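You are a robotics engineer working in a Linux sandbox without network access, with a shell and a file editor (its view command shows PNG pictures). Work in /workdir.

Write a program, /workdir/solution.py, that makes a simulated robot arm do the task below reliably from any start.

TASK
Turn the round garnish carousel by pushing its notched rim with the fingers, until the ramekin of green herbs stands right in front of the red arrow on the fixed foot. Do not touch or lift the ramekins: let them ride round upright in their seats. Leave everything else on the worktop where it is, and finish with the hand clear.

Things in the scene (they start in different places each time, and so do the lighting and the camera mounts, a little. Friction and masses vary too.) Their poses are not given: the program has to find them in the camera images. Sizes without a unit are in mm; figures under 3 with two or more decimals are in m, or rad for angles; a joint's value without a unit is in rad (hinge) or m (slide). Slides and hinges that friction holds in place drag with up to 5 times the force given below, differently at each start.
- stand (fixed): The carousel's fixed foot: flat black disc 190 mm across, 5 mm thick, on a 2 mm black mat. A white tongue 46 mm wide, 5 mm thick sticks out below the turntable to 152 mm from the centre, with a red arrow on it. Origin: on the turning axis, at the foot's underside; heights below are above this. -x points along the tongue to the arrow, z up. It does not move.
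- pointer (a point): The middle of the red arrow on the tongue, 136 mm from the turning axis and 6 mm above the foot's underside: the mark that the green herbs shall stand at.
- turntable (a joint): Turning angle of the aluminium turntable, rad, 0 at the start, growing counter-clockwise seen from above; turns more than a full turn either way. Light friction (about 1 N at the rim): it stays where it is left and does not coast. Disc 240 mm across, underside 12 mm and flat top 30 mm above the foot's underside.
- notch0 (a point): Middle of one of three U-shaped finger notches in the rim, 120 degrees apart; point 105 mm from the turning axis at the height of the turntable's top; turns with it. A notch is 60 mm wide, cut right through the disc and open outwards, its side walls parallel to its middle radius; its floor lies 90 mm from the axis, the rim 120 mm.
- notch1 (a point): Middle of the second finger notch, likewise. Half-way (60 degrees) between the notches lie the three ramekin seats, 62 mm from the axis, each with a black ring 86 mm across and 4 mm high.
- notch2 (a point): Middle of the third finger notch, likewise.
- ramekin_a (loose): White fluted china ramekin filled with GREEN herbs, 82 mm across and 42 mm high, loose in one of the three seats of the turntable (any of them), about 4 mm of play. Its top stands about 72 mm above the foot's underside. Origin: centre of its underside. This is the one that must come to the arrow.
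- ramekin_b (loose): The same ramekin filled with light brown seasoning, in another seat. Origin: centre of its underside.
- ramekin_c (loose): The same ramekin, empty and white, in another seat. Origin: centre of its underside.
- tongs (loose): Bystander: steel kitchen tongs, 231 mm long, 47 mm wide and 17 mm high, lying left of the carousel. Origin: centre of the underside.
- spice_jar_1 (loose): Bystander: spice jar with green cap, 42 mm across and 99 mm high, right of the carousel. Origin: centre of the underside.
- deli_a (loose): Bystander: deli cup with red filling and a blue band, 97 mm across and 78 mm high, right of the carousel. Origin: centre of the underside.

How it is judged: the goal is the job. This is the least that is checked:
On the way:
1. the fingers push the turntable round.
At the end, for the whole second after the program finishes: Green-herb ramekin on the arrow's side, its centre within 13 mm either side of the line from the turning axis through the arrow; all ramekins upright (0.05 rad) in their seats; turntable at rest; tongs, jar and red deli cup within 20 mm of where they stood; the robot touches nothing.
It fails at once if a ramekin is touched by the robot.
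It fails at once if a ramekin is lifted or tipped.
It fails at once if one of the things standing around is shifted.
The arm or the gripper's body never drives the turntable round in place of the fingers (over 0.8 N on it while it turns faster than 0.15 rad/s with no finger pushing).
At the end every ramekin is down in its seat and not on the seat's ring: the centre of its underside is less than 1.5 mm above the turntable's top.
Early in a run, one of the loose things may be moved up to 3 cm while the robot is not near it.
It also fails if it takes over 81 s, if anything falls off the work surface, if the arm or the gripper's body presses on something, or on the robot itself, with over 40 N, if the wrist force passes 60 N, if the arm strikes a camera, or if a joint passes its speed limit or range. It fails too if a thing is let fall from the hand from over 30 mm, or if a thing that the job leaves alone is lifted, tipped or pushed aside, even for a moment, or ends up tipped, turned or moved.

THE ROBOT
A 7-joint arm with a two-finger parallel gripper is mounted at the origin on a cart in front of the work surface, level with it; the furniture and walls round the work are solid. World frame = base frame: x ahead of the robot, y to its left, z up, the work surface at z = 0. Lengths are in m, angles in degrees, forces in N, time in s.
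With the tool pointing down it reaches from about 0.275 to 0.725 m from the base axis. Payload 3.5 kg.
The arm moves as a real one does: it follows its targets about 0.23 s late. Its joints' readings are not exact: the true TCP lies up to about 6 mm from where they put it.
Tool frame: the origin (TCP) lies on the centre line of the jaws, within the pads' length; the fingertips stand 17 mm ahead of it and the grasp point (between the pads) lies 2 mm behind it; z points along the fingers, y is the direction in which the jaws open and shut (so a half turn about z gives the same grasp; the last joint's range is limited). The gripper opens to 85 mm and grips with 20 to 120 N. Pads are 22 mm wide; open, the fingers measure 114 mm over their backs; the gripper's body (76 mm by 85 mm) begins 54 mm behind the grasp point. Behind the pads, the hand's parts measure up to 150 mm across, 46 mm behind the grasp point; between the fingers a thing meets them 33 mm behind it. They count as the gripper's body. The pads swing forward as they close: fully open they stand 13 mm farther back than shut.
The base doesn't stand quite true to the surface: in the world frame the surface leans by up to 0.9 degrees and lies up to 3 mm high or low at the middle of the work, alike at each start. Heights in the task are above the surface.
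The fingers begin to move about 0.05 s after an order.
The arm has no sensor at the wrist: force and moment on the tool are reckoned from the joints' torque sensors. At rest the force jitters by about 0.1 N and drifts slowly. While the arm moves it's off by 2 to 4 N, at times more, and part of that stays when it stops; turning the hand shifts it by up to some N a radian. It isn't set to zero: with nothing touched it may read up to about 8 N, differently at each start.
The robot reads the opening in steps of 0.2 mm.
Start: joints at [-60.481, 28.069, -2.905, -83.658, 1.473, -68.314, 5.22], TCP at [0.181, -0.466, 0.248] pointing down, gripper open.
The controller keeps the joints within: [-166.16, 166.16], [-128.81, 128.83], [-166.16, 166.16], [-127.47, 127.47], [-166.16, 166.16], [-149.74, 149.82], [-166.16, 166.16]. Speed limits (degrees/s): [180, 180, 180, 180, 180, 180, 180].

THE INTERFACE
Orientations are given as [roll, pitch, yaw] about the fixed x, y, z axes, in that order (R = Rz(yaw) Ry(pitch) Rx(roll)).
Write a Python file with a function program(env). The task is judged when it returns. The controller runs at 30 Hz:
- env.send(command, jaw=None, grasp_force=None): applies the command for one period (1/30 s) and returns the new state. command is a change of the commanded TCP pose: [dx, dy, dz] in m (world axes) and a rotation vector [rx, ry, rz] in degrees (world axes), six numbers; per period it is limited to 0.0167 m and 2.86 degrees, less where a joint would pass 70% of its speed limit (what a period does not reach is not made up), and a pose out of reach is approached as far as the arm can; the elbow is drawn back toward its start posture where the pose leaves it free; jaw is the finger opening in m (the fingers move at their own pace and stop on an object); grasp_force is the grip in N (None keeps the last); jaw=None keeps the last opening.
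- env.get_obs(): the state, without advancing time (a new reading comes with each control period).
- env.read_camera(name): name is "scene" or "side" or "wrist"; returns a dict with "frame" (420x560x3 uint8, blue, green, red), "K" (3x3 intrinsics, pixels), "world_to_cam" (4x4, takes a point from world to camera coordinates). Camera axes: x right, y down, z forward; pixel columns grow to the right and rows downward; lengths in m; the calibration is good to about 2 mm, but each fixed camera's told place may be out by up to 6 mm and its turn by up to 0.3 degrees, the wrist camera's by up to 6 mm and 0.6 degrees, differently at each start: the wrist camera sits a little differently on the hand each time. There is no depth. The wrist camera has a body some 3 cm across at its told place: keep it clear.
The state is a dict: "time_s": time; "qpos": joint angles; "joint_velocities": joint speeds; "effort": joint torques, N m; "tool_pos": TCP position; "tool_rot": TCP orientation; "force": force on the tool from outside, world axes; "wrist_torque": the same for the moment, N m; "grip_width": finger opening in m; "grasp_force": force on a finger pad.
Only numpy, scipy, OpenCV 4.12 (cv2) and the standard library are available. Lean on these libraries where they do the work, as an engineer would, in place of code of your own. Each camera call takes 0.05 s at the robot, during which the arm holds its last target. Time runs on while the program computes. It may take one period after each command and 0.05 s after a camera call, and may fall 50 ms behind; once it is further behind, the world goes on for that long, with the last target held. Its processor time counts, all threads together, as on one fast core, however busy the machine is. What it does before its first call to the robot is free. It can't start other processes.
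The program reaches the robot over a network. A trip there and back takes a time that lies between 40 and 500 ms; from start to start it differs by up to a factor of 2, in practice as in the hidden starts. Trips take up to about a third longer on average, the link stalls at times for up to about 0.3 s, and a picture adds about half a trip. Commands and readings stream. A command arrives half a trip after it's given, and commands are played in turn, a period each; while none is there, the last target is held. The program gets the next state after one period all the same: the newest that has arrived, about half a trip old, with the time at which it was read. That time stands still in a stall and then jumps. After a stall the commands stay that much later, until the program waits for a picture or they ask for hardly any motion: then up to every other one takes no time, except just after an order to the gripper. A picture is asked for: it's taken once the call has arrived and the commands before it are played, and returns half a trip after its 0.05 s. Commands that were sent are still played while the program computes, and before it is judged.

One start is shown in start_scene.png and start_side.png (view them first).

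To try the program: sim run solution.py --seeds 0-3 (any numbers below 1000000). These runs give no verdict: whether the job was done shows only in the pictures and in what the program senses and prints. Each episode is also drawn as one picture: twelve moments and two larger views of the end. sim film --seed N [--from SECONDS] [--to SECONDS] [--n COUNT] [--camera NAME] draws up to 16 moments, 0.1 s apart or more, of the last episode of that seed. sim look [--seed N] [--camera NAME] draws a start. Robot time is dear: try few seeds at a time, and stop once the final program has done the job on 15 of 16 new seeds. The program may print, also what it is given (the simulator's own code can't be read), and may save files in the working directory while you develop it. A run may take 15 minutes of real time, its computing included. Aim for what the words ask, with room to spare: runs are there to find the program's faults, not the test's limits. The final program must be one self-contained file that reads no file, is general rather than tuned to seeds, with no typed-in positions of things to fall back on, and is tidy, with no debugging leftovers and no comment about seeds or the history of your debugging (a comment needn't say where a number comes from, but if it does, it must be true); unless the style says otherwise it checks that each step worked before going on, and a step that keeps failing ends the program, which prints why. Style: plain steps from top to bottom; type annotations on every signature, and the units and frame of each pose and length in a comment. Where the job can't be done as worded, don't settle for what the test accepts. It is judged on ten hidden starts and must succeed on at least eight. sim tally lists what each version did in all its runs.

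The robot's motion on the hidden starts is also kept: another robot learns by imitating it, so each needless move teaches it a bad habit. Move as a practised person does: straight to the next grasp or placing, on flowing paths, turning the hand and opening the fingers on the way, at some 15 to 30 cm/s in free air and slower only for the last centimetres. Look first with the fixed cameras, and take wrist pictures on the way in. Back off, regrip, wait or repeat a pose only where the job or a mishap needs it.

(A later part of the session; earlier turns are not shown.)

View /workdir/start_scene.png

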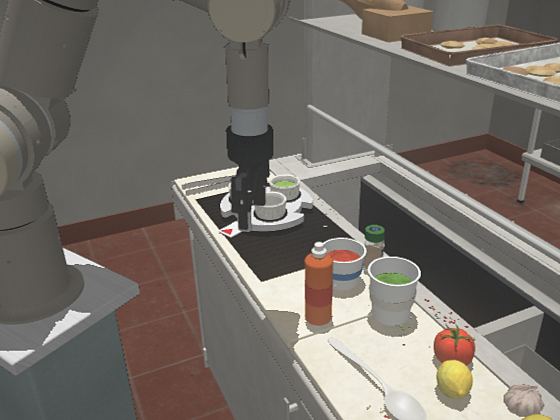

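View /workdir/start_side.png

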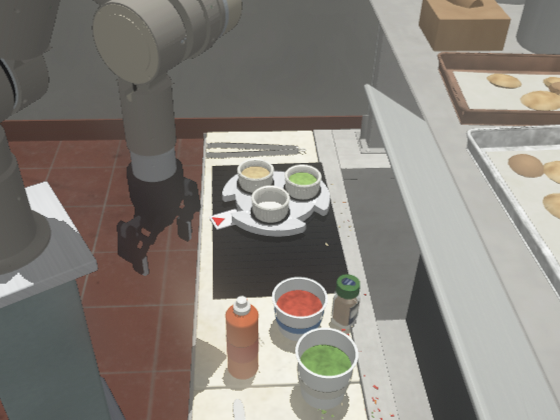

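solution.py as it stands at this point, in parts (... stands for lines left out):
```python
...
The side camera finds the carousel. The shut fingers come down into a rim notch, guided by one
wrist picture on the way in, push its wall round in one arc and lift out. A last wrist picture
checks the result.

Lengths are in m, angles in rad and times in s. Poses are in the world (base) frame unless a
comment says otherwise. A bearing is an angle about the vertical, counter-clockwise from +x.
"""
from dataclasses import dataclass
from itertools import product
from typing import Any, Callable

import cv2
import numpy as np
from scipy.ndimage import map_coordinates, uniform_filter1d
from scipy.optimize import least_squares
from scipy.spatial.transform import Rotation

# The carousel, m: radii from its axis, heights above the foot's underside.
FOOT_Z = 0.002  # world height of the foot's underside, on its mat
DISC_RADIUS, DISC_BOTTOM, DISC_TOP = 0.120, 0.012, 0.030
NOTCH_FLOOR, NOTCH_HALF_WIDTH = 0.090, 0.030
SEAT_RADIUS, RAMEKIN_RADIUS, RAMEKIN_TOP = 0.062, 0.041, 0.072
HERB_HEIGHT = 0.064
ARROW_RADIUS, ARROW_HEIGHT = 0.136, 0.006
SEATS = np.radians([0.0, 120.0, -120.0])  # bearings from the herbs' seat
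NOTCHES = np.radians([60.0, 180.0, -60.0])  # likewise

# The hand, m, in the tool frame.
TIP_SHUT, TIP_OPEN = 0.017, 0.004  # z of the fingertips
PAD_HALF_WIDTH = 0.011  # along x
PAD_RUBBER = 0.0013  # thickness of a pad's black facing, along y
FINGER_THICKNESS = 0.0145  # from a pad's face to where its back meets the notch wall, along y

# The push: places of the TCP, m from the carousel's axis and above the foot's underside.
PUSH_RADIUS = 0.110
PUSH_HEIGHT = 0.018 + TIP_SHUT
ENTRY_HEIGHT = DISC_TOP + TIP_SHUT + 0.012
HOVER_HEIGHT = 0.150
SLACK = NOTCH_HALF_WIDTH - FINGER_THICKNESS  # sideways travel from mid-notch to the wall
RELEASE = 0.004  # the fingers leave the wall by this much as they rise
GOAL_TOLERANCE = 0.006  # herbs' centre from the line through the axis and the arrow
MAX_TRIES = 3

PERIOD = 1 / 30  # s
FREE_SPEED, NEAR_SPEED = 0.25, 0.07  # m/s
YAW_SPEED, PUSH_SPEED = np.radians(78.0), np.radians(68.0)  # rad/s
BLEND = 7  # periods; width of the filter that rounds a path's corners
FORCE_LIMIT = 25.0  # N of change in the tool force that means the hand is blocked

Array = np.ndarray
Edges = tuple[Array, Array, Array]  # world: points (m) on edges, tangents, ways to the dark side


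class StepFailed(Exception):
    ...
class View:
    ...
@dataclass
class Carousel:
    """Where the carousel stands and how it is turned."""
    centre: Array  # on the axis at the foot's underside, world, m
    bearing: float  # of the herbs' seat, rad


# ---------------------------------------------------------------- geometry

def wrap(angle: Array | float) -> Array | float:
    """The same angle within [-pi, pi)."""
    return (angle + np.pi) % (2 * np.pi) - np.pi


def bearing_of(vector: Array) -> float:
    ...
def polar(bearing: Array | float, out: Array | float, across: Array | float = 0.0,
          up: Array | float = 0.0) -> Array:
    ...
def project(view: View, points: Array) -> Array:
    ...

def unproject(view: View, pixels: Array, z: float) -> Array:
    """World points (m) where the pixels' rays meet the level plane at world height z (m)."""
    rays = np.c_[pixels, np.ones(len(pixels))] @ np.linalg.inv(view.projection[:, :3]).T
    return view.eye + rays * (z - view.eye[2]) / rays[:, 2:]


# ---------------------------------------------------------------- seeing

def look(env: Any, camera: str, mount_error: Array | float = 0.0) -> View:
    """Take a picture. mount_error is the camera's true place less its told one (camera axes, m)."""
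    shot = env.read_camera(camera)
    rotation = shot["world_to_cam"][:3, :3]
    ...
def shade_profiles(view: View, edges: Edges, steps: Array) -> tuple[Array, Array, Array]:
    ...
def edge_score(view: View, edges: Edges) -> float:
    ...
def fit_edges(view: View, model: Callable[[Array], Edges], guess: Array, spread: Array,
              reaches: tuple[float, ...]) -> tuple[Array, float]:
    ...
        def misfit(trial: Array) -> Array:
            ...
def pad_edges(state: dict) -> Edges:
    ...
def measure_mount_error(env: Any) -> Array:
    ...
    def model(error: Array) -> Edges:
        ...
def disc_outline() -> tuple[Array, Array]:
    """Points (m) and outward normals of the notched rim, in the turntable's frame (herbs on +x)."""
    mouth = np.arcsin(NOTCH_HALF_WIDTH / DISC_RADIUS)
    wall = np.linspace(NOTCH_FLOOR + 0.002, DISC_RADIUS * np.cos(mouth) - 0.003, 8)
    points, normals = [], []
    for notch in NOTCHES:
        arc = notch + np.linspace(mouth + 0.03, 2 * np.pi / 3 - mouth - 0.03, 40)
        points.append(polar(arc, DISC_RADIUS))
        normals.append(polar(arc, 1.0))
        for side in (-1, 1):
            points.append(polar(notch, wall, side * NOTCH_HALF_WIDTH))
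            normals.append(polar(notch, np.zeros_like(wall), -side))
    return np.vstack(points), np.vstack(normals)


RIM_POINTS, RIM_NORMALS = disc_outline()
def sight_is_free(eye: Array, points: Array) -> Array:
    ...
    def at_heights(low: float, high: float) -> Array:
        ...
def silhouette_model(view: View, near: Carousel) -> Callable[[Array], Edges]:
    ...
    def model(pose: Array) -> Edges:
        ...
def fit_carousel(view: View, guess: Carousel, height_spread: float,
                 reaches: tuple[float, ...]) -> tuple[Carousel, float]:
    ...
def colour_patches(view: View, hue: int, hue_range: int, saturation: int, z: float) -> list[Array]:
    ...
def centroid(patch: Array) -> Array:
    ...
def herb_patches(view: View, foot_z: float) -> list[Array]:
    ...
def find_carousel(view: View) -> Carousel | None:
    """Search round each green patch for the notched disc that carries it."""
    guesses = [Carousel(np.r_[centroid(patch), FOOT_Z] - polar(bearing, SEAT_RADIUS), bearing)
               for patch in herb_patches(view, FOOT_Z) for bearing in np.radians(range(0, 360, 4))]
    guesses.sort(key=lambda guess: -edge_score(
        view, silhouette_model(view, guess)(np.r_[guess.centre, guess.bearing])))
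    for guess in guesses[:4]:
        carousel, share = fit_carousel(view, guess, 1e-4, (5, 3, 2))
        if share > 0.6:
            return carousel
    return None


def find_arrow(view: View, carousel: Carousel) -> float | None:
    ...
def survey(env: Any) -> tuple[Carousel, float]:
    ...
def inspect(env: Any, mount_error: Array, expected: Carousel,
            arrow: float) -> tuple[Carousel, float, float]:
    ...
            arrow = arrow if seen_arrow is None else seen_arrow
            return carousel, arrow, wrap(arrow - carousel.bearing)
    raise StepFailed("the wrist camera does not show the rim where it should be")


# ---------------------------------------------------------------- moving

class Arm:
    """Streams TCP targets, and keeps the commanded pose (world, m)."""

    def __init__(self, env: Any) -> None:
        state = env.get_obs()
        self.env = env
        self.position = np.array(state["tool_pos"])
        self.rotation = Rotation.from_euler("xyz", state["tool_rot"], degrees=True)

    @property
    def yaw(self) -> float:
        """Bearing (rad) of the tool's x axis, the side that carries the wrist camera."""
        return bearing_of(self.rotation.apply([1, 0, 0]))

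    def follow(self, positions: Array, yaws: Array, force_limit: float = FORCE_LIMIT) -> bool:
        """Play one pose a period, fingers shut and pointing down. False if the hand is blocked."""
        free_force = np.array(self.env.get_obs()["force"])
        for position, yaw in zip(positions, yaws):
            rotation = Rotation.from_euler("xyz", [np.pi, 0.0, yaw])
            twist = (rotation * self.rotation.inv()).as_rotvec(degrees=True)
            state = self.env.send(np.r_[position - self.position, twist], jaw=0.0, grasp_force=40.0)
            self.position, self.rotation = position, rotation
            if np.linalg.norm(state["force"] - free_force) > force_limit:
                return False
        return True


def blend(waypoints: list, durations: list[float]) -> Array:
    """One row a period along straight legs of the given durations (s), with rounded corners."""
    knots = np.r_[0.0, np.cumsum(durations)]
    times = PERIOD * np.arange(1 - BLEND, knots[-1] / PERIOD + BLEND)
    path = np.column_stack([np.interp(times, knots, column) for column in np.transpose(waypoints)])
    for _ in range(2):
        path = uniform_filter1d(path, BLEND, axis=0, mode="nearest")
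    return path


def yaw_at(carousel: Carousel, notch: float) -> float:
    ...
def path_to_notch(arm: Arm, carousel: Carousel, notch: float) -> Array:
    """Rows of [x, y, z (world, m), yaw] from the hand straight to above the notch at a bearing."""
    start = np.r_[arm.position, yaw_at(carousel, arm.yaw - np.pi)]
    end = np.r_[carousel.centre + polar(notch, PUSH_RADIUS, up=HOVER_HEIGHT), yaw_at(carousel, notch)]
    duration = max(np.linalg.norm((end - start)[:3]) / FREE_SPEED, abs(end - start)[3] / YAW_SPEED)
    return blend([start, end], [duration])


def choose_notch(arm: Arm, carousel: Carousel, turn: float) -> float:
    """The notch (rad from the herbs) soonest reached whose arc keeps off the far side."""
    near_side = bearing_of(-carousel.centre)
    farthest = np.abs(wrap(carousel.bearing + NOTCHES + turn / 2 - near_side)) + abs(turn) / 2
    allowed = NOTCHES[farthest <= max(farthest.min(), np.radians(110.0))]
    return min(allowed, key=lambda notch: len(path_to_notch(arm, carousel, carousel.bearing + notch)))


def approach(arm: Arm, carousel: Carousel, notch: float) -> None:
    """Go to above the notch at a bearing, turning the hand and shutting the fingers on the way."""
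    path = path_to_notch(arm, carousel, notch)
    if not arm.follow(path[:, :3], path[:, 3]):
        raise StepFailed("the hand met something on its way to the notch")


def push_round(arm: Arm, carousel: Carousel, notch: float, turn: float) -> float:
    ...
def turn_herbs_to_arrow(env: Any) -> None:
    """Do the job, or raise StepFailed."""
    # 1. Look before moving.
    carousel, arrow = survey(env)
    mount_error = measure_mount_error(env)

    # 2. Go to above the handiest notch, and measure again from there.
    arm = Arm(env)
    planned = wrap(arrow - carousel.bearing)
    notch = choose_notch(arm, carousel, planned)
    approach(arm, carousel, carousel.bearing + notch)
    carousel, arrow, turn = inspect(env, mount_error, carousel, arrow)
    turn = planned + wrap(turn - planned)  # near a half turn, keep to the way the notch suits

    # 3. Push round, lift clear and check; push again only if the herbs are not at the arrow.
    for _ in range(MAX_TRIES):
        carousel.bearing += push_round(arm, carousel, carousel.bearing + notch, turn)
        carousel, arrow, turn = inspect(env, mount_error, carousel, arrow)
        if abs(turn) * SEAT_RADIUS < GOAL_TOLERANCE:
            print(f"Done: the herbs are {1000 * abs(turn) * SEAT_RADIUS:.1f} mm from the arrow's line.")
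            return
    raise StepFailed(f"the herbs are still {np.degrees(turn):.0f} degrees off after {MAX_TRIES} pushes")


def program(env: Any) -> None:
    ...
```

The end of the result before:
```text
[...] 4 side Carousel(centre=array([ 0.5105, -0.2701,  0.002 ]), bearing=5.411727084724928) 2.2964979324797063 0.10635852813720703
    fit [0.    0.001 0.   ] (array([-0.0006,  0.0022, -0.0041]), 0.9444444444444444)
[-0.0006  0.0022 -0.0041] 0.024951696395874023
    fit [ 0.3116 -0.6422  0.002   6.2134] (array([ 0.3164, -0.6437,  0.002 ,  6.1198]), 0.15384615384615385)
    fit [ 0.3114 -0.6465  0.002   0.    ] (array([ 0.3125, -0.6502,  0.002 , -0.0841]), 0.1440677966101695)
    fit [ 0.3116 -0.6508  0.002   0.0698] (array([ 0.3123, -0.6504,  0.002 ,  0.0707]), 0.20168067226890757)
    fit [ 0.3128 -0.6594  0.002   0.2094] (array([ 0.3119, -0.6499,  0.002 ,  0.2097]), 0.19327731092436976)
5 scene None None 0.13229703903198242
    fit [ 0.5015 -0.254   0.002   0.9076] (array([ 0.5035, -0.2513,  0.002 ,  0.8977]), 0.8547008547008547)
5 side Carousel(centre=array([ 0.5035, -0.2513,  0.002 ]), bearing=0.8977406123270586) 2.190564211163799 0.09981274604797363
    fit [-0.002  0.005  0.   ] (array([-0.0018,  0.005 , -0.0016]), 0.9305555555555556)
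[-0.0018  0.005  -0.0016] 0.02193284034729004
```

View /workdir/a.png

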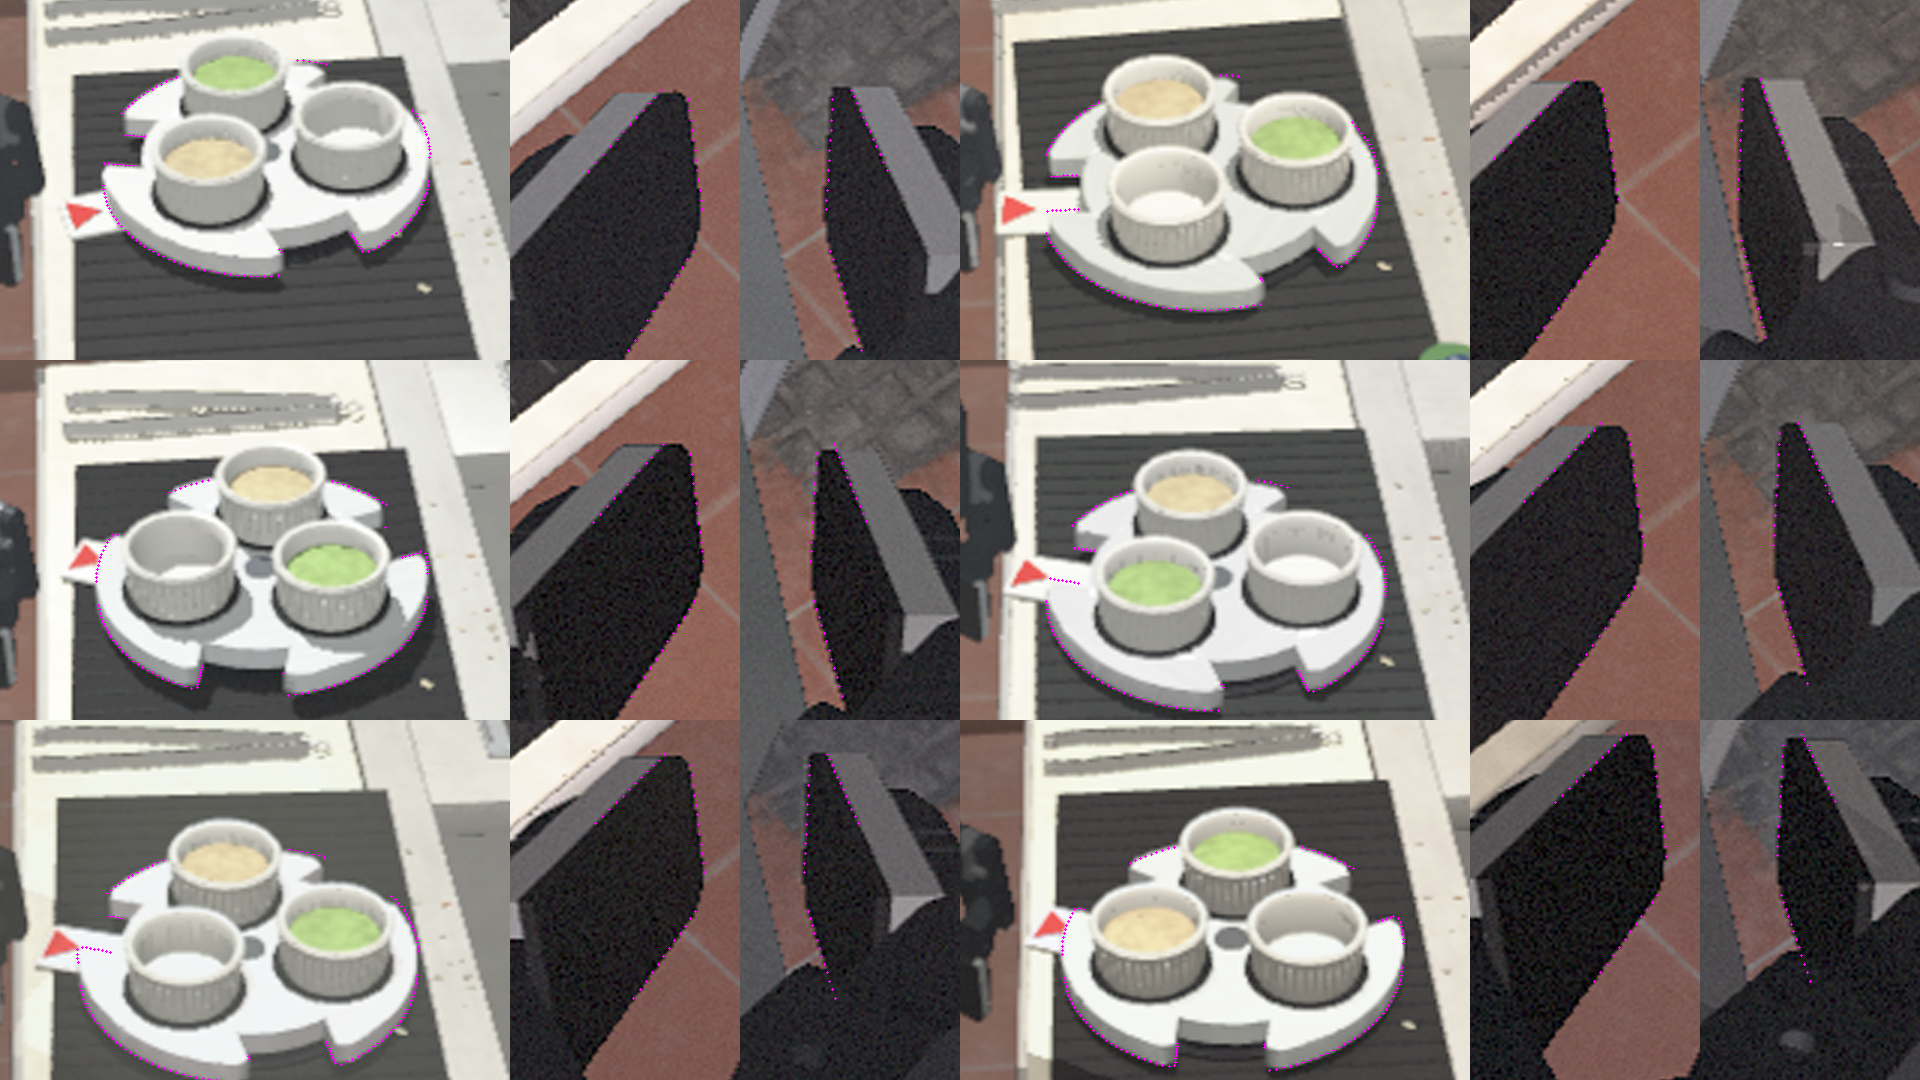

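```bash
cd /workdir; sed -i 's/        if share > 0.6:/        if share > 0.5:/' solution.py
cat > logtail.py <<'E'

import pickle
np.set_printoptions(precision=4,suppress=True,linewidth=160)
_prog=program;_fe=fit_edges;_ins=inspect;_sv=survey;_pr=push_round
LOG=dict(pics=[],states=[],cmds=[],fits=[],ins=[],push=[])
def fit_edges(*a):
    r=_fe(*a);print('fit',r[0],round(r[1],2));LOG['fits'].append((len(LOG['pics'])-1,project(a[0],a[1](r[0])[0])));return r
def inspect(*a):
    r=_ins(*a);print('inspect arrow %.1f turn %.1f'%(np.degrees(r[1]),np.degrees(r[2])));LOG['ins'].append((len(LOG['pics'])-1,a[1],a[2].centre.copy(),a[2].bearing,r[0].centre.copy(),r[0].bearing,r[1]));return r
def survey(e):
    r=_sv(e);print('survey arrow %.1f turn %.1f'%(np.degrees(r[1]),np.degrees(wrap(r[1]-r[0].bearing))));return r
def push_round(*a):
    LOG['push'].append((len(LOG['cmds']),a[1].centre.copy(),a[2],a[3]));print('push from %.0f by %.1f'%(np.degrees(a[2])%360,np.degrees(a[3])));return _pr(*a)
class W:
    def __init__(s,e):s.e=e
    def get_obs(s):return s.e.get_obs()
    def read_camera(s,n):
        r=s.e.read_camera(n);LOG['pics'].append((n,r,s.e.get_obs(),len(LOG['cmds'])));return r
    def send(s,c,**k):
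        r=s.e.send(c,**k);LOG['cmds'].append(np.array(c));LOG['states'].append(r);return r
def program(env):
    w=W(env);_prog(w)
    w.read_camera('side')
    fn='data/r_%.6f.pkl'%abs(LOG['pics'][-1][1]['world_to_cam'][0,3]);print(fn);pickle.dump(LOG,open(fn,'wb'))
E
cat solution.py logtail.py > dev.py; sim run dev.py --seeds 1; ls pics; python3 -c "import matplotlib"
```

```text
seed 1: ran (11.52 s, 0.12 s of it while the program computed)
  peaks (forces smoothed over 0.04 s; joint_speed as a share of its limit): {'wrist_N': 8.67, 'joint_speed': 0.44}
  printed:
    fit [ 0.5094 -0.2566  0.002   5.7174] 0.92
    survey arrow 146.7 turn 179.1
    fit [ 0.0035 -0.0026  0.0003] 1.0
    fit [ 0.5125 -0.2536 -0.0018  5.7322] 0.87
    fit [ 0.5124 -0.2536 -0.0016  5.7294] 0.91
    inspect arrow 146.7 turn 178.4
    push from 28 by 178.4
    fit [ 0.5101 -0.2539 -0.0005  8.8084] 0.94
    fit [ 0.5101 -0.2538 -0.0002  8.8049] 0.84
    inspect arrow 146.6 turn 2.2
    Done: the herbs are 2.3 mm from the arrow's line.
    data/r_0.570673.pkl
seed 1 drawn, picture: /workdir/pics/film_7_1.png
1 run
film_7_1.png
Traceback (most recent call last):
  File "<string>", line 1, in <module>
    import matplotlib
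ModuleNotFoundError: No module named 'matplotlib'
```

```bash
cd /workdir; cat > an.py <<'E'
import pickle,sys,cv2,numpy as np, solution as S
np.set_printoptions(precision=1,suppress=True,linewidth=170)
L=pickle.load(open(sys.argv[1],'rb'))
o=[p for p in L['pics'] if p[0]=='wrist'][0][2]
cmd=o['tool_pos']+np.cumsum(np.array(L['cmds'])[:,:3],0)
print('max step',np.linalg.norm(np.array(L['cmds'])[:,:3],axis=1).max(),np.linalg.norm(np.array(L['cmds'])[:,3:],axis=1).max())
k,c,n,t=L['push'][0]
for i,s in enumerate(L['states']):
    if i%4==0 or i in(k-1,k):
        b=np.radians(s['tool_rot'][2])-np.pi
        print(i,'%.2f'%s['time_s'],'meas-cmd',1000*(s['tool_pos']-cmd[i]),'loc',1000*S.polar(-b,*(s['tool_pos']-c)),s['tool_rot'],'F',s['force']-o['force'],'q',s['qpos'].round().astype(int),'%.1f'%(1000*s['grip_width']))
ims=[]
for j,(n,r,ob,k) in enumerate(L['pics']):
    if k: print(n,ob['time_s'],1000*(ob['tool_pos']-cmd[k-1]))
    if n=='wrist' and k:
        im=cv2.resize(r['frame'],None,fx=1.6,fy=1.6)
        for p in [f for f in L['fits'] if f[0]==j][-1][1]:cv2.circle(im,tuple(int(round(v)) for v in (p+.5)*1.6-.5),2,(255,0,255),-1)
        ims.append(im)
cv2.imwrite('a.png',np.hstack(ims))
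E
python3 an.py data/r_0.570673.pkl
```

View /workdir/a.png

View /workdir/pics/film_7_1.png

```text
max step 0.008345202144698282 2.26666666666667
0 1.06 meas-cmd [-0. -0.  0.] loc [-74.3 385.5 243.9] [180.    0.8 -68.8] F [ 0.  -0.1  0. ] q [-60  29  -3 -84   2 -68   5] 85.3
4 1.16 meas-cmd [-2.9 -1.7  0.6] loc [-74.3 385.4 243.9] [180.    0.8 -68.8] F [-0.  -0.1  0. ] q [-60  29  -3 -84   2 -68   5] 85.3
8 1.32 meas-cmd [-16.9 -10.2   3.6] loc [-74.3 385.4 243.9] [180.    0.8 -68.8] F [-0.   0.1  0.1] q [-60  29  -3 -84   2 -68   5] 85.3
12 1.46 meas-cmd [-42.1 -25.5   8.9] loc [-74.5 385.4 243.9] [-180.     0.8  -68.8] F [-0.3  0.5  0. ] q [-60  29  -3 -84   2 -68   5] 78.7
16 1.59 meas-cmd [-69.6 -44.2  16.9] loc [-77.3 385.3 246. ] [180.   -0.  -68.9] F [ 0.9  0.8 -0.3] q [-60  28  -3 -84   2 -68   5] 60.3
20 1.71 meas-cmd [-94.8 -60.   24.5] loc [-83.3 381.  247.6] [179.9  -0.5 -69.8] F [-0.4 -0.5  0.1] q [-60  28  -3 -85   2 -67   7] 42.7
24 1.82 meas-cmd [-113.   -71.5   29. ] loc [-93.6 367.  246.1] [179.9  -0.6 -71.7] F [-2.4 -0.6  0.1] q [-58  28  -4 -85   2 -67  10] 24.2
28 1.99 meas-cmd [-115.4  -73.8   31.1] loc [-116.2  329.2  242.3] [180.   -0.8 -76.5] F [-0.8 -0.2  1.8] q [-54  28  -5 -86   2 -66  18] 0.3
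32 2.11 meas-cmd [-120.5  -77.1   32.2] loc [-130.8  294.8  237.5] [-180.    -0.8  -80.8] F [-0.3 -1.   0.3] q [-50  28  -5 -86   2 -65  25] 0.0
36 2.26 meas-cmd [-117.6  -75.4   31.5] loc [-143.8  247.6  230.9] [-180.    -0.8  -86.8] F [-0.4  0.6 -0.1] q [-45  29  -6 -87   3 -64  35] 0.0
40 2.38 meas-cmd [-120.7  -75.3   30.9] loc [-147.5  209.4  224.2] [179.9  -0.6 -91.9] F [-2.2  1.  -0.7] q [-42  30  -7 -86   3 -63  43] 0.0
44 2.48 meas-cmd [-129.6  -80.7   32.7] loc [-147.5  181.3  220.2] [179.9  -0.7 -95.7] F [-2.5 -0.5 -0.7] q [-39  31  -7 -86   3 -63  49] 0.0
48 2.66 meas-cmd [-119.2  -74.5   30.5] loc [-138.8  128.1  212. ] [ 179.8   -0.7 -103.2] F [-3.3 -1.6 -0.4] q [-34  33  -8 -84   4 -63  61] 0.0
52 2.78 meas-cmd [-120.6  -76.    30.8] loc [-126.7   94.6  206.3] [ 179.9   -0.8 -108.4] F [-3.8  0.3 -0.2] q [-30  34  -8 -83   4 -63  70] 0.0
56 2.92 meas-cmd [-118.8  -75.    30.3] loc [-107.1   61.3  199.8] [ 179.9   -0.8 -114.2] F [-4.5 -1.1 -0.7] q [-27  36  -8 -81   4 -63  79] 0.0
60 3.07 meas-cmd [-117.4  -74.2   29.8] loc [-82.7  33.4 193.5] [ 179.9   -0.8 -120.1] F [-4.8  0.1  1. ] q [-24  38  -8 -78   5 -64  88] 0.0
64 3.19 meas-cmd [-118.2  -75.2   30. ] loc [-58.5  13.5 188.1] [ 179.9   -0.9 -125.4] F [-5.3 -1.3  0.2] q [-21  40  -8 -75   5 -65  96] 0.0
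68 3.30 meas-cmd [-111.8  -71.2   28.4] loc [-33.8   0.2 183. ] [ 179.9   -0.9 -129.8] F [-6.2 -1.1  0.4] q [-19  42  -8 -73   5 -66 103] 0.0
72 3.46 meas-cmd [-82.6 -52.8  21.8] loc [  5.2 -11.7 175.4] [ 179.8   -0.8 -136.4] F [-5.8 -0.5  1.3] q [-17  45  -7 -68   5 -67 113] 0.0
73 3.49 meas-cmd [-75.7 -48.7  20.3] loc [ 13.5 -13.2 173.9] [ 179.8   -0.8 -137.8] F [-4.8  0.1 -1.6] q [-16  46  -7 -67   5 -68 115] 0.0
74 4.10 meas-cmd [-2.2 -3.8  4.2] loc [102.3  -4.2 157.7] [ 179.8   -0.9 -152.1] F [-7.2  2.1 -1.2] q [-13  53  -3 -55   2 -73 137] 0.0
76 4.17 meas-cmd [-1.1 -4.   5.9] loc [103.2  -4.5 158.8] [ 179.9   -0.9 -152.3] F [-7.2  1.8 -0.6] q [-13  53  -3 -55   2 -73 137] 0.0
80 4.29 meas-cmd [-0.3 -4.2 15.7] loc [104.2  -4.5 159.4] [ 180.    -0.8 -152.4] F [-7.4  1.8 -0.9] q [-13  53  -3 -55   2 -73 138] 0.0
84 4.42 meas-cmd [-0.5 -5.2 41.5] loc [104.6  -4.6 159.7] [-180.    -0.8 -152.5] F [-7.9  1.7 -1.3] q [-13  53  -3 -55   2 -73 138] 0.0
88 4.56 meas-cmd [-1.1 -6.6 73.8] loc [104.8  -4.6 159.4] [ 180.    -0.8 -152.5] F [-7.9  1.5 -1.6] q [-13  53  -3 -54   2 -73 138] 0.0
92 4.69 meas-cmd [-0.5 -6.6 97.9] loc [106.3  -4.6 158.7] [-180.    -0.8 -152.4] F [-7.9  1.4 -0.2] q [-13  53  -3 -55   2 -73 138] 0.0
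96 4.83 meas-cmd [  0.3  -7.4 103.9] loc [106.8  -5.5 151.2] [-179.8   -0.6 -152.3] F [-6.2  1.8  2.9] q [-13  53  -2 -55   1 -72 138] 0.0
100 4.97 meas-cmd [ 0.9 -7.7 87.9] loc [107.1  -4.8 127.2] [-179.9   -0.7 -152.2] F [-5.8 -0.2  0.9] q [-13  54  -2 -57   1 -69 138] 0.0
104 5.10 meas-cmd [  3.7 -11.2  62.5] loc [107.9  -3.8  98.1] [ 180.    -0.8 -152. ] F [-5.2  2.1  1.6] q [-13  56  -1 -59   1 -66 138] 0.0
108 5.21 meas-cmd [  9.3 -19.5  42.1] loc [108.2  -3.   77.1] [ 179.9   -0.9 -151.9] F [-5.3  2.1  1. ] q [-13  58  -1 -60   0 -64 138] 0.0
112 5.36 meas-cmd [ 19.5 -30.8  23.3] loc [108.5  -2.8  58.3] [ 179.9   -0.9 -151.8] F [-6.2  1.   0.9] q [-13  59  -1 -60   0 -62 138] 0.0
116 5.48 meas-cmd [ 32.8 -41.3  14.7] loc [108.8  -2.2  49.7] [-180.    -0.8 -151.8] F [-6.3  0.6  1.3] q [-13  59   0 -61   0 -60 139] 0.0
120 5.62 meas-cmd [ 44.6 -47.1   8. ] loc [107.3   1.6  43. ] [ 180.    -0.9 -151.5] F [-6.9 -0.1  1.1] q [-13  59   0 -62   0 -59 139] 0.0
124 5.76 meas-cmd [ 55.8 -44.5   5.3] loc [107.6   7.4  40.3] [ 179.9   -0.9 -149. ] F [-5.  -0.5  1. ] q [-12  58   0 -65  -1 -58 137] 0.0
128 5.90 meas-cmd [ 65.9 -38.7   5.8] loc [107.9   9.   40.8] [-179.9   -0.8 -143.5] F [-2.8 -0.9 -0.7] q [-12  57   0 -68  -1 -55 133] -0.0
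132 6.02 meas-cmd [ 73.9 -30.1   6.1] loc [107.8  10.1  41.1] [-179.8   -0.7 -137. ] F [-0.5 -1.6 -1.3] q [-11  55   1 -72  -2 -53 127] -0.0
136 6.14 meas-cmd [ 78.9 -18.8   6.3] loc [107.7  10.8  41.3] [-179.8   -0.7 -129. ] F [-0.2 -0.3 -1.3] q [-11  53   2 -77  -3 -51 121] -0.0
140 6.31 meas-cmd [76.9 -4.6  6.8] loc [107.6  11.1  41.8] [-179.7   -0.7 -117.8] F [ 0.9 -0.4 -0.8] q [-11  50   3 -83  -4 -47 111] -0.0
144 6.42 meas-cmd [79.7  7.   6.9] loc [107.7  11.2  41.9] [-179.7   -0.7 -110.4] F [2.1 1.5 0.1] q [-11  48   3 -86  -5 -45 105] -0.0
148 6.56 meas-cmd [76.4 19.5  7.1] loc [107.6  11.2  42.1] [-179.7   -0.8 -100.8] F [4.2 4.4 0.3] q [-12  46   4 -91  -6 -42  96] -0.0
152 6.70 meas-cmd [71.  30.4  7.3] loc [106.8  11.5  42.3] [-179.7   -0.8  -91.1] F [2.1 3.3 2. ] q [-13  44   5 -96  -7 -40  87] -0.0
156 6.83 meas-cmd [66.  40.6  7.4] loc [106.1  12.   42.4] [-179.7   -0.9  -82.7] F [3.5 5.5 1.2] q [ -14   43    6 -100   -8  -38   79] -0.0
160 6.94 meas-cmd [60.3 50.7  7.5] loc [105.5  12.6  42.5] [-179.7   -0.9  -74.7] F [4.9 5.7 2.4] q [ -16   41    7 -103   -9  -36   71] -0.0
164 7.09 meas-cmd [49.1 57.6  7.5] loc [105.   13.6  42.5] [-179.8   -1.   -64.5] F [2.9 6.  1.7] q [ -19   40    8 -106  -10  -34   61] -0.0
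168 7.22 meas-cmd [39.5 64.6  7.5] loc [104.9  14.6  42.5] [-179.8   -1.   -56. ] F [3.2 6.7 2.4] q [ -21   39    9 -109  -12  -33   52] -0.0
172 7.37 meas-cmd [26.8 67.6  7.6] loc [104.8  15.7  42.6] [-179.9   -1.   -45.9] F [3.6 6.5 2.9] q [ -25   38   11 -111  -13  -32   41] -0.0
176 7.49 meas-cmd [15.9 71.3  7.6] loc [104.8  16.4  42.6] [-179.9   -1.   -37.4] F [3.2 9.  1.6] q [ -28   37   12 -112  -15  -31   32] -0.0
180 7.63 meas-cmd [ 3.9 71.4  7.5] loc [104.8  17.   42.5] [-180.    -1.1  -27.7] F [5.3 8.3 0.4] q [ -31   37   14 -113  -16  -31   21] -0.0
184 7.76 meas-cmd [-7.  70.6  7.4] loc [105.   17.4  42.4] [180.   -1.1 -19.2] F [7.5 9.2 3. ] q [ -35   37   15 -113  -17  -31   12] -0.0
188 7.88 meas-cmd [-14.4  63.6   8. ] loc [105.7  17.3  43.1] [179.9  -1.1 -10.6] F [ 5.9  9.6 -1.5] q [ -38   37   17 -113  -19  -32    2] -0.0
192 8.03 meas-cmd [-14.9  45.8   7.1] loc [106.2  18.   43.4] [179.8  -1.1  -0.4] F [ 4.9 12.3  1.2] q [ -41   37   19 -111  -20  -34   -9] -0.0
196 8.17 meas-cmd [-10.8  28.4   1.8] loc [106.5  18.2  43.3] [179.8  -1.1   8.6] F [ 6.4 13.9  1.4] q [ -44   38   21 -109  -21  -36  -18] -0.0
200 8.30 meas-cmd [-4.4 12.3 -7.4] loc [106.8  18.7  43.2] [179.8  -1.1  16.8] F [ 5.3 14.1  3. ] q [ -47   39   23 -107  -23  -37  -27] -0.0
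204 8.42 meas-cmd [  0.6   2.1 -23.6] loc [107.3  19.1  43.1] [179.8  -1.1  22. ] F [ 4.8 17.   2.6] q [ -48   40   24 -106  -23  -39  -33] -0.0
208 8.57 meas-cmd [  2.5  -3.8 -50.2] loc [109.1  18.4  43.8] [179.8  -0.9  25.4] F [ 1.1 14.1 -0.1] q [ -48   40   23 -104  -23  -40  -37] -0.0
212 8.70 meas-cmd [  1.3  -6.3 -77.8] loc [111.5  18.6  47. ] [179.9  -0.8  26.3] F [ 0.8  8.4 -0.5] q [ -47   40   23 -103  -21  -40  -39] 0.0
216 8.78 meas-cmd [  0.8  -5.6 -93.9] loc [111.7  17.3  50.7] [-180.    -0.7   26.5] F [ 1.4  9.7 -1. ] q [ -47   40   22 -103  -20  -41  -40] 0.0
220 8.97 meas-cmd [  0.4  -4.2 -80.9] loc [111.5  15.6  69. ] [-179.9   -0.7   26.6] F [ 0.7  8.8 -2.5] q [ -46   38   21 -102  -18  -43  -43] 0.0
wrist 4.0667 [-2.9 -3.7  3.6]
wrist 9.55 [ 0.8 -4.   3.3]
side 10.075 [ 0.6 -3.6  5.8]
```

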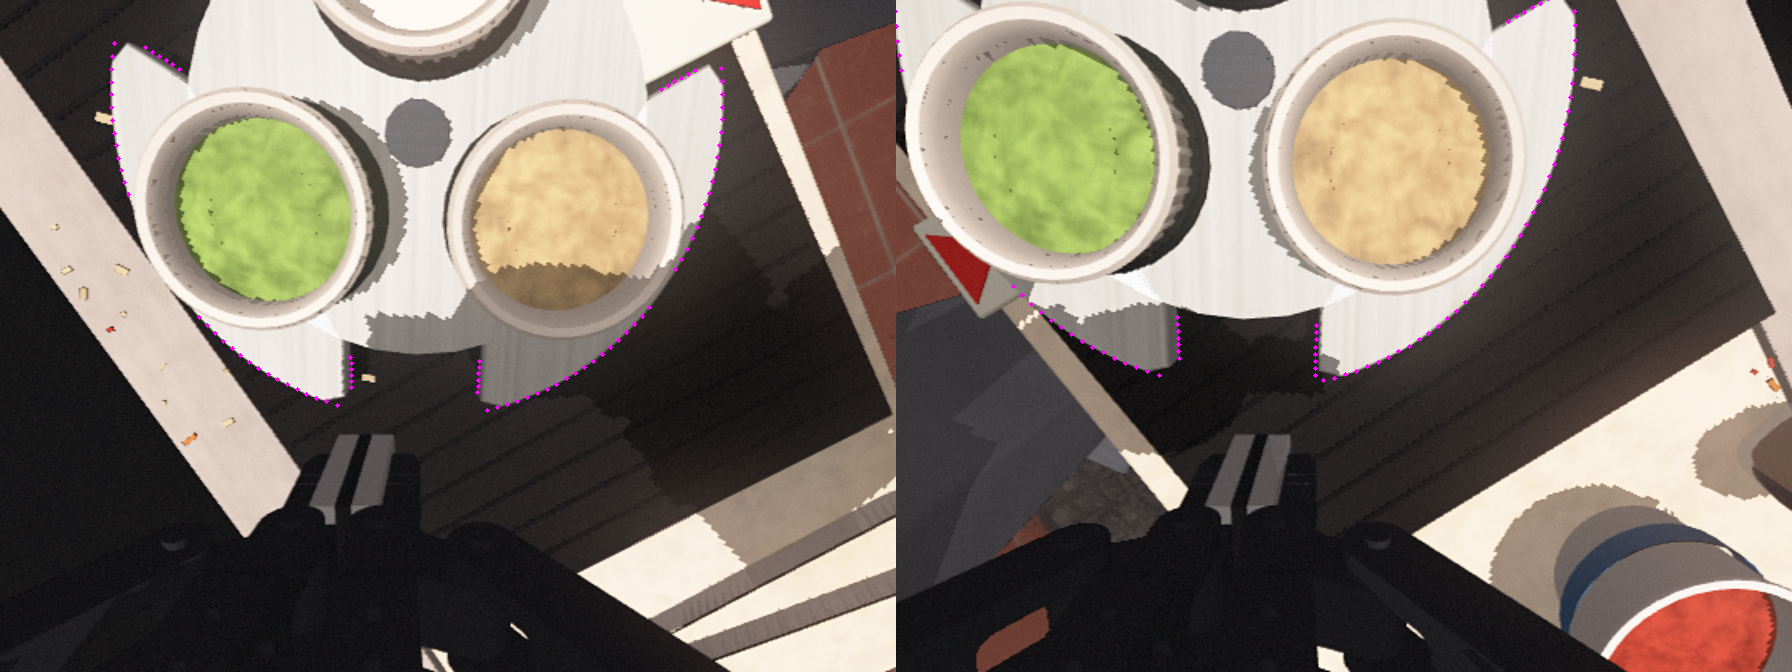

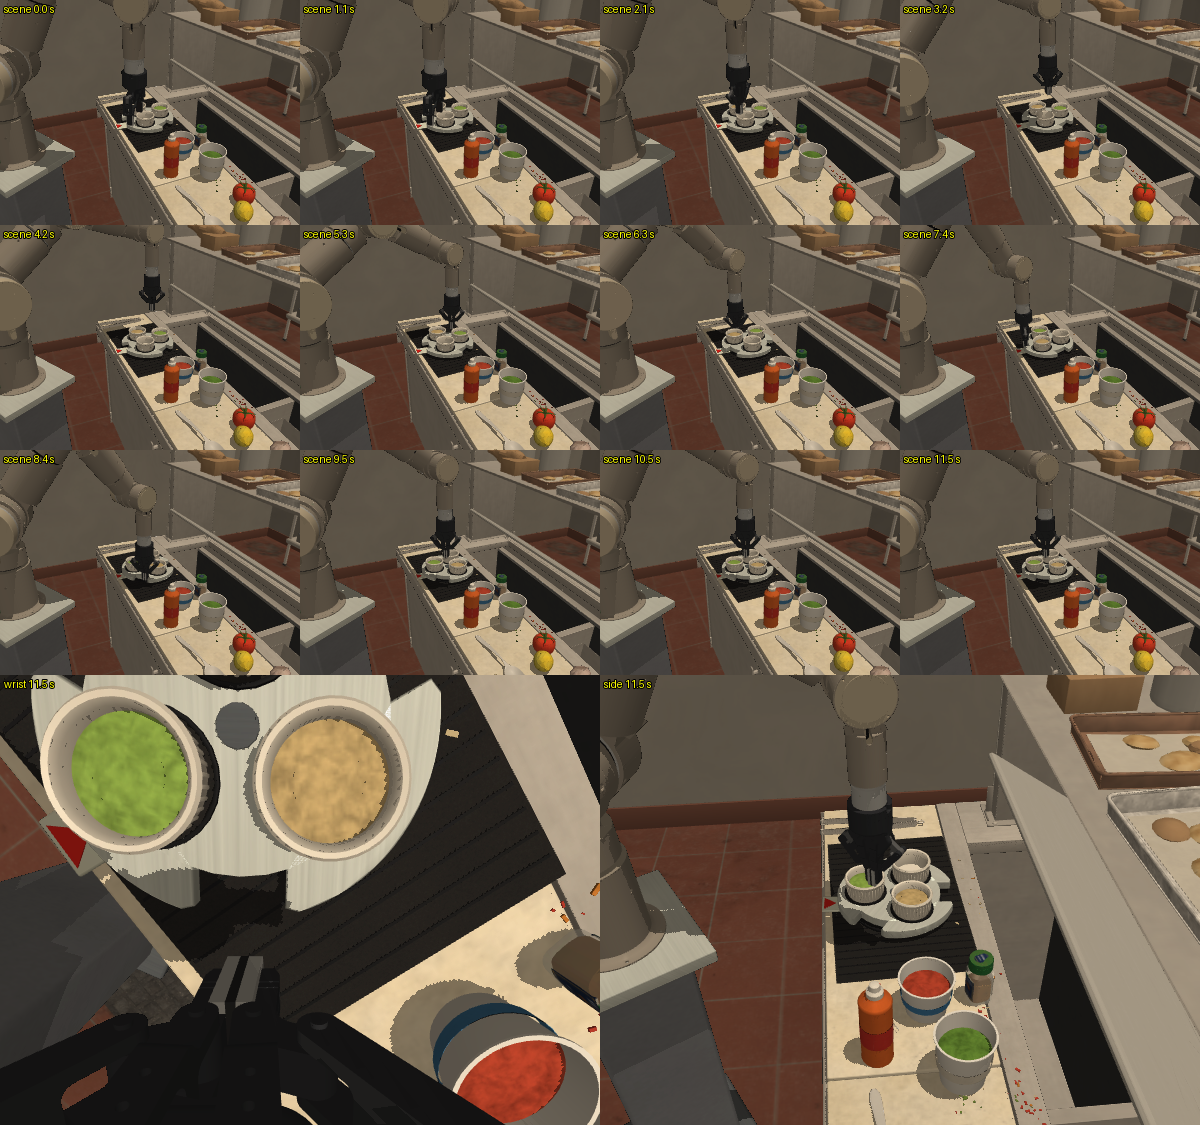

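```bash
cd /workdir; cat > probe2.py <<'E'
import numpy as np
def program(env):
    p=lambda n,o:print(n,o['time_s'],np.round(o['tool_pos'],4),np.round(o['tool_rot'],2))
    p('first',env.get_obs())
    env.read_camera('side');p('cam',env.get_obs())
    env.read_camera('wrist');p('cam',env.get_obs())
    for i in range(40):
        o=env.send(np.zeros(6))
        if i%8==7:p(i,o)
E
sim run probe2.py --seeds 2
cat > t2.py <<'E'
import pickle,sys,numpy as np,cv2,solution as S
class E:
    def __init__(s,d):s.d=d
    def read_camera(s,n):return s.d
for f in sys.argv[1:]:
  L=pickle.load(open(f,'rb'))
  for j,me,_,_,c,b,a in L['ins']:
    v=S.look(E(L['pics'][j][1]),'',me)
    for dz in(0,-.004,-.008,-.012):
        for p in S.herb_patches(v,c[2]+dz):print(j,S.HERB_HEIGHT+dz,(1000*S.polar(-b,*(S.centroid(p)-c[:2]))).round(1),np.sqrt(cv2.contourArea(p)/np.pi))
E
python3 t2.py data/r_0.570673.pkl
```

```text
seed 2: ran (4.06 s)
  peaks (forces smoothed over 0.04 s; joint_speed as a share of its limit): {'wrist_N': 0.25, 'joint_speed': 0.0}
  printed:
    first 0.0 [ 0.1801 -0.4625  0.2423] [180.     0.83 -68.75]
    cam 0.4167 [ 0.18   -0.4625  0.2423] [180.     0.82 -68.76]
    cam 1.025 [ 0.18   -0.4625  0.2423] [180.     0.82 -68.76]
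    7 1.3 [ 0.18   -0.4625  0.2423] [180.     0.82 -68.76]
    15 1.5667 [ 0.18   -0.4625  0.2423] [180.     0.82 -68.76]
    23 1.8167 [ 0.18   -0.4625  0.2423] [180.     0.82 -68.76]
    31 2.0917 [ 0.18   -0.4625  0.2423] [180.     0.82 -68.76]
    39 2.3583 [ 0.18   -0.4625  0.2423] [180.     0.82 -68.76]
seed 2 drawn, picture: /workdir/pics/film_8_2.png
1 run
2 0.064 [60.7  0.4  0. ] 0.031151920694548953
2 0.06 [61.9  0.   0. ] 0.03171786342959795
2 0.056 [63.  -0.3  0. ] 0.0322837970426107
2 0.052000000000000005 [64.1 -0.7  0. ] 0.03284973660249668
3 0.064 [59.8  1.3  0. ] 0.030893053211000176
3 0.06 [61.4  0.3  0. ] 0.03150631182869301
3 0.056 [62.9 -0.7  0. ] 0.032119569814035874
3 0.052000000000000005 [64.4 -1.7  0. ] 0.03273283006656811
```

```bash
cd /workdir; python3 - <<'E'
s=open('solution.py').read()
def rep(a,b):
    global s
    assert s.count(a)==1,a
    s=s.replace(a,b)
def between(a,b,new):
    global s
    i=s.index(a);j=s.index(b,i);s=s[:i]+new+s[j:]
rep("from dataclasses","from collections import deque\nfrom dataclasses")
rep("HERB_HEIGHT = 0.064","HERB_HEIGHT = 0.060")
rep("FINGER_THICKNESS = 0.0145  # from a pad's face to where its back meets the notch wall, along y","TIP_THICKNESS = 0.0075  # from a pad's face to the back of its fingertip, along y")
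between("PUSH_RADIUS =","MAX_TRIES =",'''PUSH_RADIUS = 0.109
PUSH_HEIGHT = DISC_TOP + TIP_SHUT - 0.010  # fingertips 10 mm down in the notch
ENTRY_HEIGHT = DISC_TOP + TIP_SHUT + 0.012
HOVER_HEIGHT = 0.150
AT_WALL = NOTCH_HALF_WIDTH - TIP_THICKNESS  # across from mid-notch: fingers touch its wall
OFF_WALL = AT_WALL - 0.012  # likewise: where they go in and come out
GOAL_TOLERANCE = 0.007  # m; herbs' centre from the line through the axis and the arrow
''')
rep("PERIOD = 1 / 30  # s\n","START_TCP = np.array([0.181, -0.466, 0.248])  # the arm's commanded start, world, m; points down\nPERIOD = 1 / 30  # s\n")
rep("FORCE_LIMIT = 25.0  # N of change in the tool force that means the hand is blocked","FORCE_LIMIT = 22.0  # N; the hand is blocked if the tool force changes this much within\nFORCE_WINDOW = 20  # this many periods (the reading drifts as the hand turns)")
rep("""        points.append(polar(arc, DISC_RADIUS))
        normals.append(polar(arc, 1.0))
""","""        floor = notch + np.linspace(-mouth, mouth, 10)
        points += [polar(arc, DISC_RADIUS), polar(floor, NOTCH_FLOOR)]
        normals += [polar(arc, 1.0), polar(floor, 1.0)]
""")
between("def inspect(","# ------------",'''def inspect(env: Any, mount_error: Array, expected: Carousel) -> tuple[Carousel, float]:
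    """From above a notch: the carousel, and the bearing (rad) of the herbs themselves."""
    for _ in range(MAX_TRIES):
        view = look(env, "wrist", mount_error)
        for patch in herb_patches(view, expected.centre[2]):
            guess = Carousel(expected.centre, bearing_of(centroid(patch) - expected.centre[:2]))
            carousel, _ = fit_carousel(view, guess, 0.005, (30, 16, 8))
            carousel, share = fit_carousel(view, carousel, 0.005, (8, 4, 2))
            herbs = herbs_bearing(view, carousel)
            if share > 0.5 and herbs is not None:
                return carousel, herbs
    raise StepFailed("the wrist camera does not show the rim and the herbs where they should be")


''')
rep("def survey(",'''def herbs_bearing(view: View, carousel: Carousel) -> float | None:
    """Bearing (rad) of the herbs from the carousel's axis, if they are seen in their seat."""
    for patch in herb_patches(view, carousel.centre[2]):
        offset = centroid(patch) - carousel.centre[:2]
        if np.linalg.norm(offset - polar(carousel.bearing, SEAT_RADIUS)[:2]) < 0.009:
            return bearing_of(offset)
    return None


def survey(''')
between("class Arm:","def blend(",'''class Arm:
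    """Streams TCP targets with the hand pointing down, and keeps the commanded pose."""

    def __init__(self, env: Any) -> None:
        self.env = env
        self.position = START_TCP  # world, m
        self.yaw = np.radians(env.get_obs()["tool_rot"][2])  # bearing of the tool's x axis, rad

    def follow(self, positions: Array, yaws: Array, force_limit: float = FORCE_LIMIT) -> bool:
        """Play one pose (world, m; rad) a period, fingers shut. False if the hand is blocked."""
        forces = deque(maxlen=FORCE_WINDOW)
        for position, yaw in zip(positions, yaws):
            command = np.r_[position - self.position, 0.0, 0.0, np.degrees(wrap(yaw - self.yaw))]
            state = self.env.send(command, jaw=0.0, grasp_force=40.0)
            self.position, self.yaw = position, yaw
            forces.append(np.array(state["force"]))
            if np.linalg.norm(forces[-1] - forces[0]) > force_limit:
                return False
        return True


''')
between("def choose_notch(","def approach(",'''def choose_notch(arm: Arm, carousel: Carousel, turn: float) -> float:
    """The notch beside the herbs (rad from them) soonest reached whose arc keeps off the far side."""
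    beside = NOTCHES[np.abs(NOTCHES) < np.pi / 2]
    near_side = bearing_of(-carousel.centre)
    farthest = np.abs(wrap(carousel.bearing + beside + turn / 2 - near_side)) + abs(turn) / 2
    allowed = beside[farthest <= max(farthest.min(), np.radians(110.0))]
    return min(allowed, key=lambda notch: len(path_to_notch(arm, carousel, carousel.bearing + notch)))


''')
between("def push_round(","# ------------",'''def push_round(arm: Arm, carousel: Carousel, notch: float, turn: float) -> None:
    """Go down into the notch at a bearing, push it round by turn (rad) and lift out."""
    hand = notch + wrap(arm.yaw - np.pi - notch)
    at_wall, off_wall = np.sign(turn) * AT_WALL, np.sign(turn) * OFF_WALL
    hover_time = (HOVER_HEIGHT - ENTRY_HEIGHT) / FREE_SPEED
    dip_time = (ENTRY_HEIGHT - PUSH_HEIGHT) / NEAR_SPEED
    # Rows: bearing (rad), then the TCP out, across and up (m) from the carousel's centre.
    path = blend([(hand, *polar(-hand, *(arm.position - carousel.centre))),
                  (notch, PUSH_RADIUS, off_wall, ENTRY_HEIGHT),
                  (notch, PUSH_RADIUS, off_wall, PUSH_HEIGHT),
                  (notch, PUSH_RADIUS, at_wall, PUSH_HEIGHT),
                  (notch + turn, PUSH_RADIUS, at_wall, PUSH_HEIGHT),
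                  (notch + turn, PUSH_RADIUS, at_wall, PUSH_HEIGHT),  # lets the blended arc finish
                  (notch + turn, PUSH_RADIUS, off_wall, ENTRY_HEIGHT),
                  (notch + turn, PUSH_RADIUS, off_wall, HOVER_HEIGHT)],
                 [hover_time, dip_time, (AT_WALL - OFF_WALL) / NEAR_SPEED, abs(turn) / PUSH_SPEED,
                  BLEND * PERIOD, dip_time, hover_time])
    if not arm.follow(carousel.centre + polar(*path.T), path[:, 0] + np.pi):
        print("The hand was blocked: lifting out.")
        above = np.r_[arm.position[:2], carousel.centre[2] + HOVER_HEIGHT]
        rise = blend([arm.position, above], [hover_time])
        arm.follow(rise, np.full(len(rise), arm.yaw), force_limit=np.inf)


''')
between("    carousel, arrow, turn = inspect(env, mount_error, carousel, arrow)\n    turn = pl","def program(",'''    carousel, herbs = inspect(env, mount_error, carousel)
    turn = planned + wrap(arrow - herbs - planned)  # near a half turn, keep the planned way round

    # 3. Push round, lift clear and check; push again only if the herbs are not at the arrow.
    for _ in range(MAX_TRIES):
        push_round(arm, carousel, carousel.bearing + notch, turn)
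        carousel, herbs = inspect(env, mount_error, carousel)
        turn = wrap(arrow - herbs)
        if abs(turn) * SEAT_RADIUS < GOAL_TOLERANCE:
            print(f"Done: the herbs are {1000 * abs(turn) * SEAT_RADIUS:.1f} mm from the arrow's line.")
            return
        if abs(wrap(carousel.bearing + notch + np.pi - arm.yaw)) > np.radians(15.0):
            approach(arm, carousel, carousel.bearing + notch)
    raise StepFailed(f"the herbs are still {np.degrees(turn):.0f} degrees off after {MAX_TRIES} pushes")


''')
open('solution.py','w').write(s)
s=open('logtail.py').read()
between("def inspect(","def survey",'''def inspect(*a):
    r=_ins(*a);print('inspect herbs %.1f seat %.1f'%(np.degrees(r[1])%360,np.degrees(r[0].bearing)%360));LOG['ins'].append((len(LOG['pics'])-1,a[1],a[2].centre.copy(),a[2].bearing,r[0].centre.copy(),r[0].bearing,r[1]));return r
''')
open('logtail.py','w').write(s)
E
sed -i "s/cmd=o\['tool_pos'\]+/cmd=S.START_TCP+/" an.py
cat solution.py logtail.py > dev.py; sim run dev.py --seeds 2-4
```

```text
seed 2: ran (11.07 s, 0.12 s of it while the program computed)
  peaks (forces smoothed over 0.04 s; joint_speed as a share of its limit): {'wrist_N': 11.44, 'joint_speed': 0.41}
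  printed:
    fit [ 0.5377 -0.221   0.002   5.0128] 0.88
    survey arrow 125.1 turn -162.1
    fit [-0.0011 -0.0037 -0.0025] 0.99
    fit [ 0.5361 -0.2344  0.     -1.2709] 0.77
    fit [ 0.5361 -0.2344 -0.     -1.2711] 0.81
    inspect herbs 287.1 seat 287.2
    push from 227 by -162.0
    fit [ 0.5347 -0.2314  0.0004  2.1742] 0.71
    fit [ 0.5348 -0.2314  0.0004  2.1737] 0.73
    inspect herbs 124.1 seat 124.5
    Done: the herbs are 1.1 mm from the arrow's line.
    data/r_0.564132.pkl
seed 3: ran (9.56 s, 0.13 s of it while the program computed)
  peaks (forces smoothed over 0.04 s; joint_speed as a share of its limit): {'wrist_N': 9.2, 'joint_speed': 0.36}
  printed:
    fit [ 0.502  -0.2659  0.002   3.3716] 0.86
    survey arrow 132.9 turn -60.3
    fit [-0.0006 -0.0003  0.0025] 0.99
    fit [ 0.5042 -0.2635  0.0003 -2.9135] 0.85
    fit [ 0.5042 -0.2634  0.0002 -2.9114] 0.84
    inspect herbs 193.3 seat 193.2
    push from 133 by -60.5
    fit [ 0.499  -0.2638  0.0095  2.2621] 0.5
    fit [ 0.4989 -0.263   0.0094  2.2629] 0.57
    inspect herbs 127.1 seat 129.7
    Done: the herbs are 6.3 mm from the arrow's line.
    data/r_0.567607.pkl
seed 4: ran (11.0 s, 0.14 s of it while the program computed)
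  peaks (forces smoothed over 0.04 s; joint_speed as a share of its limit): {'wrist_N': 6.37, 'joint_speed': 0.42}
  printed:
    fit [ 0.5106 -0.2705  0.002   5.4092] 0.79
    survey arrow 131.5 turn -178.4
    fit [-0.0006  0.0022 -0.0041] 0.94
    fit [ 0.5149 -0.2713 -0.0008 -0.8621] 0.83
    fit [ 0.5147 -0.2715 -0.0013 -0.8684] 0.82
    inspect herbs 310.2 seat 310.2
    push from 250 by -178.7
    fit [ 0.518  -0.2704 -0.001   2.3088] 0.75
    fit [ 0.518  -0.2703 -0.001   2.3033] 0.78
    inspect herbs 132.1 seat 132.0
    Done: the herbs are 0.6 mm from the arrow's line.
    data/r_0.580690.pkl
seed 2 drawn, picture: /workdir/pics/film_11_2.png
seed 3 drawn, picture: /workdir/pics/film_11_3.png
seed 4 drawn, picture: /workdir/pics/film_11_4.png
3 run
```

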